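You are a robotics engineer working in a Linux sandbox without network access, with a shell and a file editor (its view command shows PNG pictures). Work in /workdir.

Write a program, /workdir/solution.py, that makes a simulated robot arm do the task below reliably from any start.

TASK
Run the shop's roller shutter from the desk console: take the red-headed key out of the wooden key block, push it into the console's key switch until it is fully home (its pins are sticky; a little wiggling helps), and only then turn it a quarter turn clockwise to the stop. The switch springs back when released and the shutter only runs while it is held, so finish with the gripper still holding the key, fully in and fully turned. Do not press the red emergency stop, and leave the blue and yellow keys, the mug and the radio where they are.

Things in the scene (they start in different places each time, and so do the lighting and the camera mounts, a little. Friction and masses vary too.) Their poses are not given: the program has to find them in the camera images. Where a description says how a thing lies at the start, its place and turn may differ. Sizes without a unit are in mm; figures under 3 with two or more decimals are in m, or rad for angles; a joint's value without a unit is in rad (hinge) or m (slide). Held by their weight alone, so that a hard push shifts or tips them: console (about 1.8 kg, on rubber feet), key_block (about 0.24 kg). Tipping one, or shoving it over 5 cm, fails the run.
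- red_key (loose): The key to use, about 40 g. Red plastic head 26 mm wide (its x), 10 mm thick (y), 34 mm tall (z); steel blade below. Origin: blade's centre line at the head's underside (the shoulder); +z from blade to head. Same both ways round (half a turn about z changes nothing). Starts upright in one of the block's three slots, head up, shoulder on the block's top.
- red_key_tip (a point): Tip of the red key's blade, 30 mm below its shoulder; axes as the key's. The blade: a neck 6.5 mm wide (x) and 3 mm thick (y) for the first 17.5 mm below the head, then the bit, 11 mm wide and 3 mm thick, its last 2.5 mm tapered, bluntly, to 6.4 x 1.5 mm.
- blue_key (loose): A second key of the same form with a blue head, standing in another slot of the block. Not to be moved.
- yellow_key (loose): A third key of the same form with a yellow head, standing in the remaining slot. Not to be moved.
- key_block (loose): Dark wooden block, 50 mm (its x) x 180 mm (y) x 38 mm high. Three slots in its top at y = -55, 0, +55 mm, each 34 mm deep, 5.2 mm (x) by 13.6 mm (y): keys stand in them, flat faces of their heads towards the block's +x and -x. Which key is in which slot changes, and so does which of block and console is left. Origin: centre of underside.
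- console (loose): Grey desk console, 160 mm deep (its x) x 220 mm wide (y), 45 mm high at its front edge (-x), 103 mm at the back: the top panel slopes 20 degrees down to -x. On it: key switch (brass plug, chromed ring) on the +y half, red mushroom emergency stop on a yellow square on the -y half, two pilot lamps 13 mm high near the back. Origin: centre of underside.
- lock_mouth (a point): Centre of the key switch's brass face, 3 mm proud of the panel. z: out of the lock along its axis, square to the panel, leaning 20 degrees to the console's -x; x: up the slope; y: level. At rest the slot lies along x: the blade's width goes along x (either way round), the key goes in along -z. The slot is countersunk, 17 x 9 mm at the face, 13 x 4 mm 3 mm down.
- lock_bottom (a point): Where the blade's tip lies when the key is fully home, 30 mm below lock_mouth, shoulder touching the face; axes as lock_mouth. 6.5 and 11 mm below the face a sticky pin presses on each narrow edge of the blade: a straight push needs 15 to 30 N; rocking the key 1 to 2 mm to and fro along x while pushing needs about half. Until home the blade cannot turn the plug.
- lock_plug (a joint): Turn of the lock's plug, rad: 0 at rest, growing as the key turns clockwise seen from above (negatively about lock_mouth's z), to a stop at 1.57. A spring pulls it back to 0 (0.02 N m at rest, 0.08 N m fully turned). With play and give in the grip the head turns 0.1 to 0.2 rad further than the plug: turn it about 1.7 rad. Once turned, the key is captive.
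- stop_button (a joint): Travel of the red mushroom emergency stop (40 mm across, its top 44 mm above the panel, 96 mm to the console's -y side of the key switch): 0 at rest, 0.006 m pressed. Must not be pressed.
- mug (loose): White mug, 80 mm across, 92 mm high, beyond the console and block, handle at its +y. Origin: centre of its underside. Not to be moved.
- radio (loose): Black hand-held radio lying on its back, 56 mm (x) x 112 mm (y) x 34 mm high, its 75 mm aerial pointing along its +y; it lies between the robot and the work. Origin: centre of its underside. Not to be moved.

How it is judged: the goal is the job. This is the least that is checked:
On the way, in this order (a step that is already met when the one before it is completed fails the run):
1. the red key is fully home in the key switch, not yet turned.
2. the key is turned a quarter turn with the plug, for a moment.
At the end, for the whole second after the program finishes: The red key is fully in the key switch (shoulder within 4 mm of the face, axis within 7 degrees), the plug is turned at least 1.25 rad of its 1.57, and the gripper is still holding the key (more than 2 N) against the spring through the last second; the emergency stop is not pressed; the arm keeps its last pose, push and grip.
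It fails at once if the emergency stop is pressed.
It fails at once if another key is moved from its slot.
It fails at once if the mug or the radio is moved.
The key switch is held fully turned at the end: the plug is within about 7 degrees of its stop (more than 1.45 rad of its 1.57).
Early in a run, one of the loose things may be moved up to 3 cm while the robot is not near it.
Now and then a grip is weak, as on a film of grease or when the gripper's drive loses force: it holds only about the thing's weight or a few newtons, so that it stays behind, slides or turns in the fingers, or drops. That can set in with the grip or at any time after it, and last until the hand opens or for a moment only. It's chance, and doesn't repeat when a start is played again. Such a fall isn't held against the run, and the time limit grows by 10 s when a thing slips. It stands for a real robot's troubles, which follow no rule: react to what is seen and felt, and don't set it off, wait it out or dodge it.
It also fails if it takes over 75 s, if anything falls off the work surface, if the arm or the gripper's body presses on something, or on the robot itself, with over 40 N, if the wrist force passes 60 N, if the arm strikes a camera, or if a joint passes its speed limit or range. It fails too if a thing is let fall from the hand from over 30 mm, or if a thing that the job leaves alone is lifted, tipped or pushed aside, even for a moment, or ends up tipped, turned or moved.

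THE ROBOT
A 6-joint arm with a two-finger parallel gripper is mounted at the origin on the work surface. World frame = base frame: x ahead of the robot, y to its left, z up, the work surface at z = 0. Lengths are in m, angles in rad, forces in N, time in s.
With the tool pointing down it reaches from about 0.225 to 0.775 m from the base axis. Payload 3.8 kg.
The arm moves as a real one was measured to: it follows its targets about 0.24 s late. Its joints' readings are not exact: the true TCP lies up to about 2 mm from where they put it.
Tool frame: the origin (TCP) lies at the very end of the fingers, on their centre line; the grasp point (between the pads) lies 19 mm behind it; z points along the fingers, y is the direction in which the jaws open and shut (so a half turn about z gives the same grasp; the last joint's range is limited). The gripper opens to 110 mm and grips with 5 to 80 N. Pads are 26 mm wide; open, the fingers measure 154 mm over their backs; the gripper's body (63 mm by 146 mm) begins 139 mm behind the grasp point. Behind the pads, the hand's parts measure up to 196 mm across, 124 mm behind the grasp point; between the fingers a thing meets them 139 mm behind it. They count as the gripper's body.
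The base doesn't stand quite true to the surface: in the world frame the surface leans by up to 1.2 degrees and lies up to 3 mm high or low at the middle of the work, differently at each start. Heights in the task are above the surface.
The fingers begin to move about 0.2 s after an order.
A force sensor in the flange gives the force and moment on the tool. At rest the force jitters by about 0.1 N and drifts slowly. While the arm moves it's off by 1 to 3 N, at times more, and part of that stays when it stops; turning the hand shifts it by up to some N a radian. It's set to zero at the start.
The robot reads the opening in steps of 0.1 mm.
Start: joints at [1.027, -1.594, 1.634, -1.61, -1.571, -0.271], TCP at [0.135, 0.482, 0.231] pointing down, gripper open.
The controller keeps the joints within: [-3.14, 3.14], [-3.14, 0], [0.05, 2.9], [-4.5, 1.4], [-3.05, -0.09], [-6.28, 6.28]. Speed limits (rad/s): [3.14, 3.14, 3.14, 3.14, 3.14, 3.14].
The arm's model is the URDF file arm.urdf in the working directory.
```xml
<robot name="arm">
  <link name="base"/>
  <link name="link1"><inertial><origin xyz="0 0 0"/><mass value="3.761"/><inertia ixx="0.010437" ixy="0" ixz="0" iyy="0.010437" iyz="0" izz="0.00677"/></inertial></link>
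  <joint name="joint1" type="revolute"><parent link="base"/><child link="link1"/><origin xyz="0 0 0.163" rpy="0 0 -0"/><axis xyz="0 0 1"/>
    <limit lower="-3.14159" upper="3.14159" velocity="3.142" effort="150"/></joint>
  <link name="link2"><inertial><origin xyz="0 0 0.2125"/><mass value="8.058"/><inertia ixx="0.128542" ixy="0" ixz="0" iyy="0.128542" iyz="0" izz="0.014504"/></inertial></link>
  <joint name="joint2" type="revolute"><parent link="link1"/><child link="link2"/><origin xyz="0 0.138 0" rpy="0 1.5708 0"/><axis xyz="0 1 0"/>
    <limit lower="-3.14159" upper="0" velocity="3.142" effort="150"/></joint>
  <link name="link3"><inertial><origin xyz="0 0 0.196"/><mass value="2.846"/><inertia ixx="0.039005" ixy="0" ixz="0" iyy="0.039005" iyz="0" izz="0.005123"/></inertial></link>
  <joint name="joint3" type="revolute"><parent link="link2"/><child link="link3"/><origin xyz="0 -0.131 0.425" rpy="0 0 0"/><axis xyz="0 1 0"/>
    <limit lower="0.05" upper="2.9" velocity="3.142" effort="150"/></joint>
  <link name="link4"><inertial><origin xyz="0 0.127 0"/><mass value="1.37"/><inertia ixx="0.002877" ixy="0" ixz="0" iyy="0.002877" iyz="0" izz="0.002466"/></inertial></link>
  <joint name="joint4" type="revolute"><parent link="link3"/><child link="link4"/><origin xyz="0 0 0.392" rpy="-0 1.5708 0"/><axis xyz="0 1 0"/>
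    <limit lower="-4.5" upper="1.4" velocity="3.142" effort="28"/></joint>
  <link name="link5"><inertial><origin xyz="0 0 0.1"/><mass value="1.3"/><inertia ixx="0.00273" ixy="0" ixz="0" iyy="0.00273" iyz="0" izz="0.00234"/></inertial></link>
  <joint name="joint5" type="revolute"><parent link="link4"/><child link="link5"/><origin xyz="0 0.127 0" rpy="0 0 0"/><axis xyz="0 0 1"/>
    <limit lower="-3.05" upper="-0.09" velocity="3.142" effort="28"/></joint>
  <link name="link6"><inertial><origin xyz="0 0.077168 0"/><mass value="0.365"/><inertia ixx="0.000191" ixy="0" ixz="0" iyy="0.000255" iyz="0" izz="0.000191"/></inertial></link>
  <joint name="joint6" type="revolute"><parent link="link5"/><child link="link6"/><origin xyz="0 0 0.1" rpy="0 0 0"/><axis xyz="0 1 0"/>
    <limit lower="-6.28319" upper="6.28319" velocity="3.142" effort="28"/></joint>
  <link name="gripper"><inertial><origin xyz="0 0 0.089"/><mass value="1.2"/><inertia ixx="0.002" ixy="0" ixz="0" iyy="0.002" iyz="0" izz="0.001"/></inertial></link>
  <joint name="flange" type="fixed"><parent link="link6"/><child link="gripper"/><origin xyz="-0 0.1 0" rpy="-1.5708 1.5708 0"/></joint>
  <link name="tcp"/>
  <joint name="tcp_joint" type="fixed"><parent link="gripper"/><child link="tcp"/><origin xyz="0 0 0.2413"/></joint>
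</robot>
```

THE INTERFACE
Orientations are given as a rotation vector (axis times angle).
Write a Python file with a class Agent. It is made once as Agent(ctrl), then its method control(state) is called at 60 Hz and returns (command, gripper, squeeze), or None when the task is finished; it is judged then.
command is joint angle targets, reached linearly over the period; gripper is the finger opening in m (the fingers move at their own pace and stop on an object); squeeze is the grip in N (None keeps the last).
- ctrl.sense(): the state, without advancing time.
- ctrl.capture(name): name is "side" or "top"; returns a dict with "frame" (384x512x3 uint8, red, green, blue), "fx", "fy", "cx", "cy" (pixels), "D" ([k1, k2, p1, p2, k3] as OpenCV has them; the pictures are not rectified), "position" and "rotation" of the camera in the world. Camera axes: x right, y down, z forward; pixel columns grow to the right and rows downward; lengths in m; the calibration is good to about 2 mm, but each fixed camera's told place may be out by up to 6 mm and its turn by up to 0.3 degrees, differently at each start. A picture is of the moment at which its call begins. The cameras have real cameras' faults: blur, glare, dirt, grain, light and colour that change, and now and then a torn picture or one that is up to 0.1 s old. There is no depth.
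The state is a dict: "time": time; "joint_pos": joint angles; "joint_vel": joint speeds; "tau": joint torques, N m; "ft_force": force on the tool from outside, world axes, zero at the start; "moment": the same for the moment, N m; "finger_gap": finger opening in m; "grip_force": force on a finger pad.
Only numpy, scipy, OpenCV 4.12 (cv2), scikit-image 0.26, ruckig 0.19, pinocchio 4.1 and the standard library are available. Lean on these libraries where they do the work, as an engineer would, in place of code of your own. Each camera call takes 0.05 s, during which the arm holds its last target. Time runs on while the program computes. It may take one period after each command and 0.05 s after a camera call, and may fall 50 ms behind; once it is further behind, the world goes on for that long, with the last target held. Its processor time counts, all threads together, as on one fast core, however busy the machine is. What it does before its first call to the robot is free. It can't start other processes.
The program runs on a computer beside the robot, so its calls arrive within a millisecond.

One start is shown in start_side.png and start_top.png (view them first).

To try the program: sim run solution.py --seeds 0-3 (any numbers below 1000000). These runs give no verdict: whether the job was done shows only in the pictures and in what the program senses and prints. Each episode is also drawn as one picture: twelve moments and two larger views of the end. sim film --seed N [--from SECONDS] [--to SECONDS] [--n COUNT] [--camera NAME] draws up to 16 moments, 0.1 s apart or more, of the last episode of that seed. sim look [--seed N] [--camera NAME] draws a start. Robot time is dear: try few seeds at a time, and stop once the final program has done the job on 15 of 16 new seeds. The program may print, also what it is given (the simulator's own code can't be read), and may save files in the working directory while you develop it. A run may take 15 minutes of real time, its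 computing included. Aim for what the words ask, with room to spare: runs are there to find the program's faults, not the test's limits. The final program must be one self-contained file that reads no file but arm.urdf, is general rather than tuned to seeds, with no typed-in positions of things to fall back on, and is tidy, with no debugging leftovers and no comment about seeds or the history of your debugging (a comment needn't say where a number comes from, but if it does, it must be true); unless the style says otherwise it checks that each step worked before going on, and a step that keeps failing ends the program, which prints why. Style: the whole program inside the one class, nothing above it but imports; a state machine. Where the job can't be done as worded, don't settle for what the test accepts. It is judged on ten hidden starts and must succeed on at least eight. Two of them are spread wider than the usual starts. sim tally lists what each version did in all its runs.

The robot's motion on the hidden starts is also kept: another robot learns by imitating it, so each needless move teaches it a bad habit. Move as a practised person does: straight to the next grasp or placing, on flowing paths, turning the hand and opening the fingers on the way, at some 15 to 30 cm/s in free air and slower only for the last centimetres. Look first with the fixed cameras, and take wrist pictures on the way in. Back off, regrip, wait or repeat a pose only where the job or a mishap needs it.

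View /workdir/start_side.png

View /workdir/start_top.png

```bash
cd /workdir; ls -la; sim --help; nproc; python -V
```

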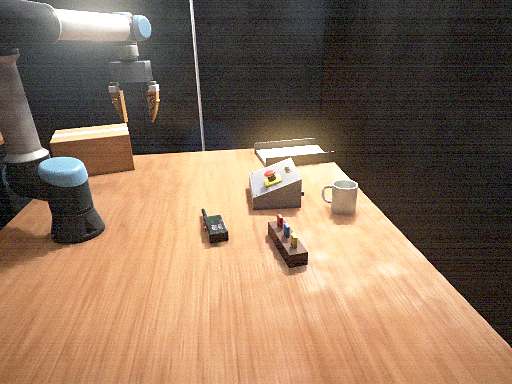

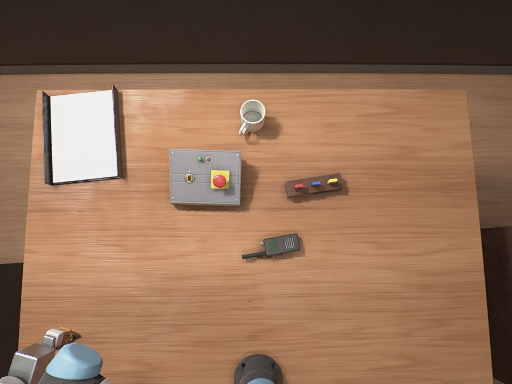

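```text
total 648
drwxr-xr-x  3 agent agent   4096 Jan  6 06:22 .
drwxr-xr-x 23 root  root    4096 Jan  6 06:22 ..
-rw-r--r--  1 agent agent   2853 Jan  1  1970 arm.urdf
drwxr-xr-x  2 agent agent   4096 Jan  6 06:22 pics
-rw-r--r--  1 agent agent 416314 Jan  1  1970 start_side.png
-rw-r--r--  1 agent agent 228608 Jan  1  1970 start_top.png
usage: sim [-h] {run,look,film,tally} ...

positional arguments:
  {run,look,film,tally}

options:
  -h, --help            show this help message and exit
4
Python 3.13.15
```

```bash
cd /workdir; for c in run look film tally; do sim $c --help; done; ls pics; cat arm.urdf | head -5; python -c "import matplotlib; print(matplotlib.__version__)"; pip list 2>/dev/null
```

```bash
cd /workdir; python -c "
import cv2
a=cv2.imread('start_top.png');b=cv2.imread('start_side.png')
cv2.imwrite('/tmp/a.png',cv2.resize(a[130:230,160:360],None,fx=7,fy=7,interpolation=cv2.INTER_CUBIC))
cv2.imwrite('/tmp/b.png',cv2.resize(b[145:275,230:330],None,fx=8,fy=8,interpolation=cv2.INTER_CUBIC))"
```

View /tmp/a.png

View /tmp/b.png

```text
usage: sim run [-h] [--seeds SEEDS] [--film] program

positional arguments:
  program

options:
  -h, --help     show this help message and exit
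  --seeds SEEDS
  --film
usage: sim look [-h] [--seed SEED] [--camera CAMERA]

options:
  -h, --help       show this help message and exit
  --seed SEED
  --camera CAMERA
usage: sim film [-h] [--seed SEED] [--from START] [--to STOP] [--n N]
                [--camera CAMERA]

options:
  -h, --help       show this help message and exit
  --seed SEED
  --from START
  --to STOP
  --n N
  --camera CAMERA
usage: sim tally [-h] [program]

positional arguments:
  program

options:
  -h, --help  show this help message and exit
<robot name="arm">
  <link name="base"/>
  <link name="link1"><inertial><origin xyz="0 0 0"/><mass value="3.761"/><inertia ixx="0.010437" ixy="0" ixz="0" iyy="0.010437" iyz="0" izz="0.00677"/></inertial></link>
  <joint name="joint1" type="revolute"><parent link="base"/><child link="link1"/><origin xyz="0 0 0.163" rpy="0 0 -0"/><axis xyz="0 0 1"/>
    <limit lower="-3.14159" upper="3.14159" velocity="3.142" effort="150"/></joint>
Traceback (most recent call last):
  File "<string>", line 1, in <module>
    import matplotlib; print(matplotlib.__version__)
    ^^^^^^^^^^^^^^^^^
ModuleNotFoundError: No module named 'matplotlib'
```

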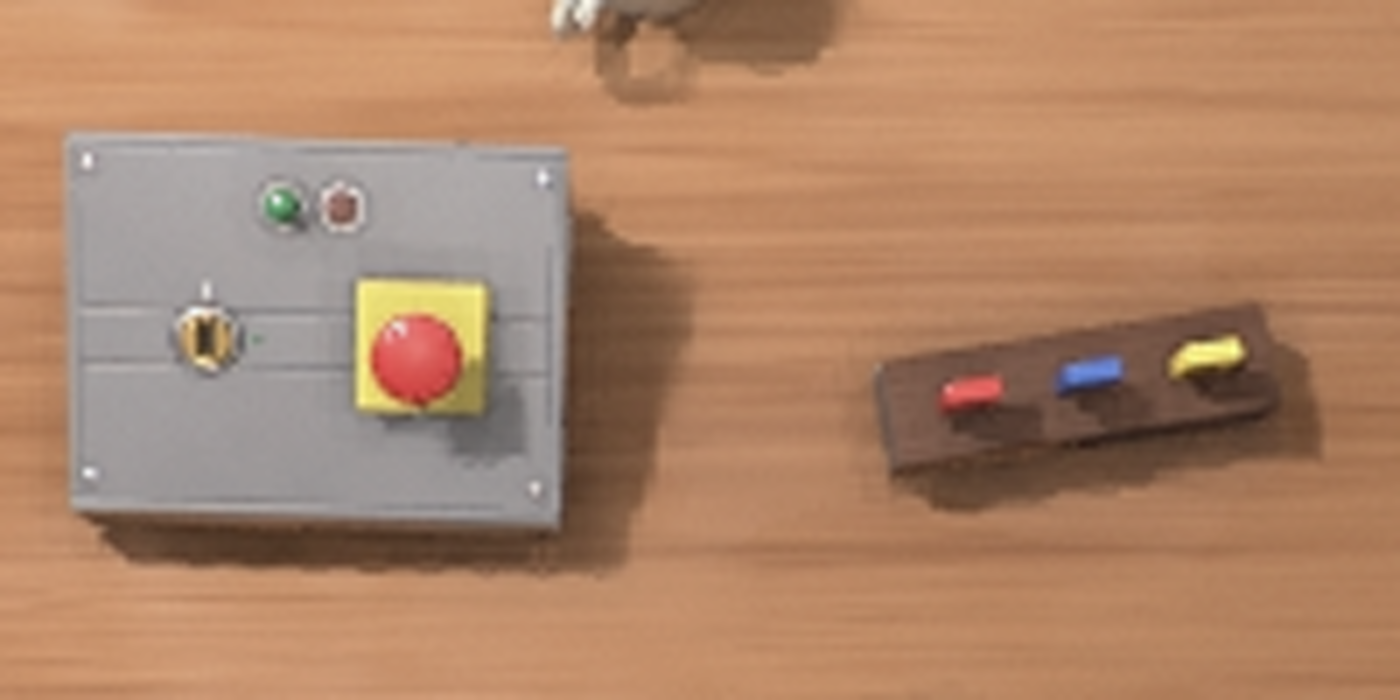

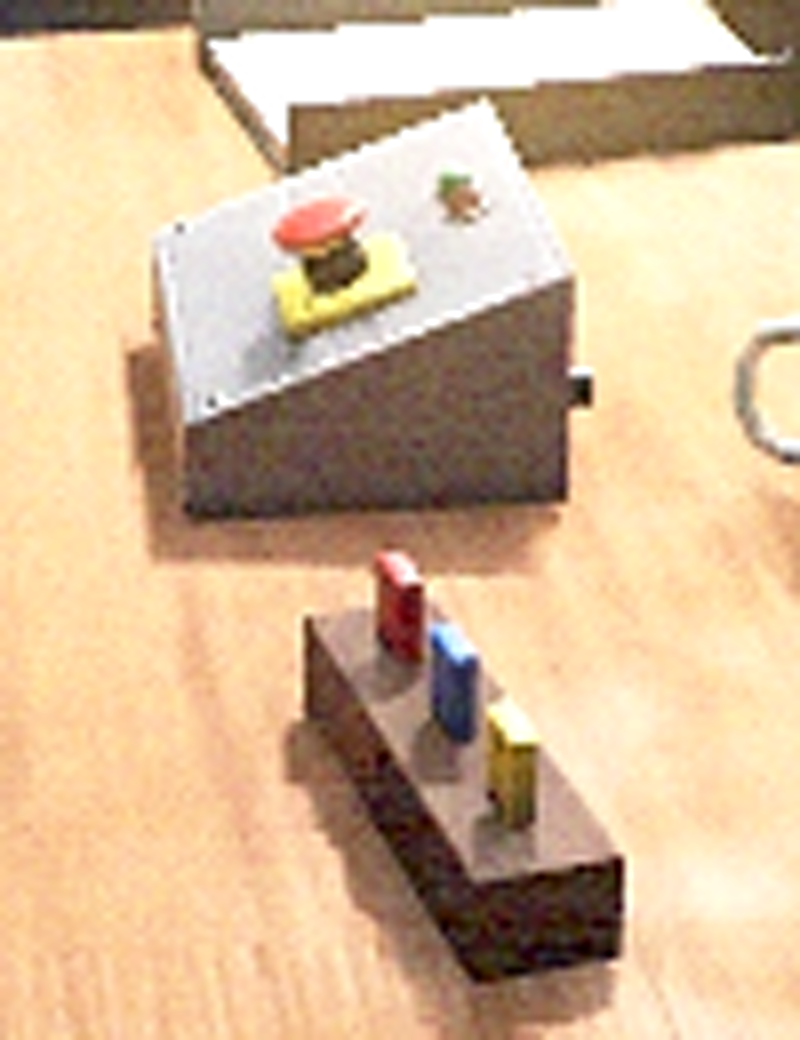

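```bash
cd /workdir; mkdir -p data dev; cat > dev/grab.py <<'E'
import numpy as np, pickle, time, os
class Agent:
    def __init__(s, ctrl):
        out={'top':[], 'side':[]}
        for i in range(4):
            for n in out: out[n].append(ctrl.capture(n))
        out['state']=ctrl.sense()
        k=len([f for f in os.listdir('/workdir/data') if f.startswith('g')])
        name='/workdir/data/g%d.pkl'%int(abs(out['top'][0]['position'][0])*1e7)
        pickle.dump(out,open(name,'wb'))
        print(name)
        for n in ('top','side'): print({k:v for k,v in out[n][0].items() if k!='frame'})
        print(out['state'])
    def control(s, st): return None
E
time sim run dev/grab.py --seeds 0-1; ls data pics
```

```text
seed 0: ran (1.7 s)
  peaks (forces smoothed over 0.04 s; joint_speed as a share of its limit): {'wrist_N': 0.02, 'joint_speed': 0.0}
  printed:
    /workdir/data/g3836840.pkl
    {'fx': 370.49066666666664, 'fy': 370.3306666666667, 'cx': 255.6653333333333, 'cy': 195.94799999999998, 'D': array([-7.390e-03, -5.318e-02, -5.800e-04,  2.000e-05,  3.621e-02]), 'position': array([0.38368403, 0.00137656, 1.23167516]), 'rotation': array([-2.15288932,  2.13102281, -0.14049864])}
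    {'fx': 368.6293333333333, 'fy': 368.6293333333333, 'cx': 255.5, 'cy': 191.5, 'D': array([-0.,  0.,  0.,  0.,  0.]), 'position': array([ 0.40977307, -1.04000714,  0.53489932]), 'rotation': array([-1.96501152,  0.14696692, -0.07574986])}
    {'time': 0.4, 'joint_pos': array([ 1.026696, -1.594296,  1.6338  , -1.610304, -1.5708  , -0.271296]), 'joint_vel': array([-8.81017747e-05,  4.67399098e-04,  6.38746506e-04, -7.71518045e-04,
           -1.11748616e-04,  5.25277137e-04]), 'tau': array([ 1.21873649e-02, -2.37794196e+01, -2.45298500e+01, -2.79228588e+00,
           -1.60124657e-02, -7.54592956e-03]), 'ft_force': array([0.10667893, 0.16862133, 0.10132268]), 'moment': array([-0.00523077,  0.00646874, -0.00301021]), 'grip_force': 0.0, 'finger_gap': 0.11055000000000001}
seed 1: ran (1.7 s)
  peaks (forces smoothed over 0.04 s; joint_speed as a share of its limit): {'wrist_N': 0.03, 'joint_speed': 0.0}
  printed:
    /workdir/data/g4026854.pkl
    {'fx': 370.49066666666664, 'fy': 370.3306666666667, 'cx': 255.6653333333333, 'cy': 195.94799999999998, 'D': array([-7.390e-03, -5.318e-02, -5.800e-04,  2.000e-05,  3.621e-02]), 'position': array([0.40268546, 0.03709075, 1.21341244]), 'rotation': array([-2.18354233,  2.14794115, -0.1702217 ])}
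    {'fx': 368.6293333333333, 'fy': 368.6293333333333, 'cx': 255.5, 'cy': 191.5, 'D': array([-0.,  0.,  0.,  0.,  0.]), 'position': array([ 0.4350274 , -1.03596013,  0.54275812]), 'rotation': array([-1.96646488,  0.11973347, -0.04594136])}
    {'time': 0.4, 'joint_pos': array([ 1.026696, -1.594296,  1.6338  , -1.610304, -1.5708  , -0.271296]), 'joint_vel': array([4.65206424e-04, 6.69927506e-04, 1.85220448e-04, 1.94222728e-06,
           2.49547082e-04, 2.07074171e-04]), 'tau': array([-4.86856379e-01, -2.29664703e+01, -2.45909407e+01, -2.84730992e+00,
           -2.73664483e-02, -1.36886420e-03]), 'ft_force': array([ 0.28408077,  0.001676  , -0.11020306]), 'moment': array([ 0.00282858, -0.00242681,  0.00144087]), 'grip_force': 0.0, 'finger_gap': 0.11055000000000001}
2 run
data:
g3836840.pkl
g4026854.pkl

pics:

real	0m6.390s
user	0m0.047s
sys	0m0.012s
```

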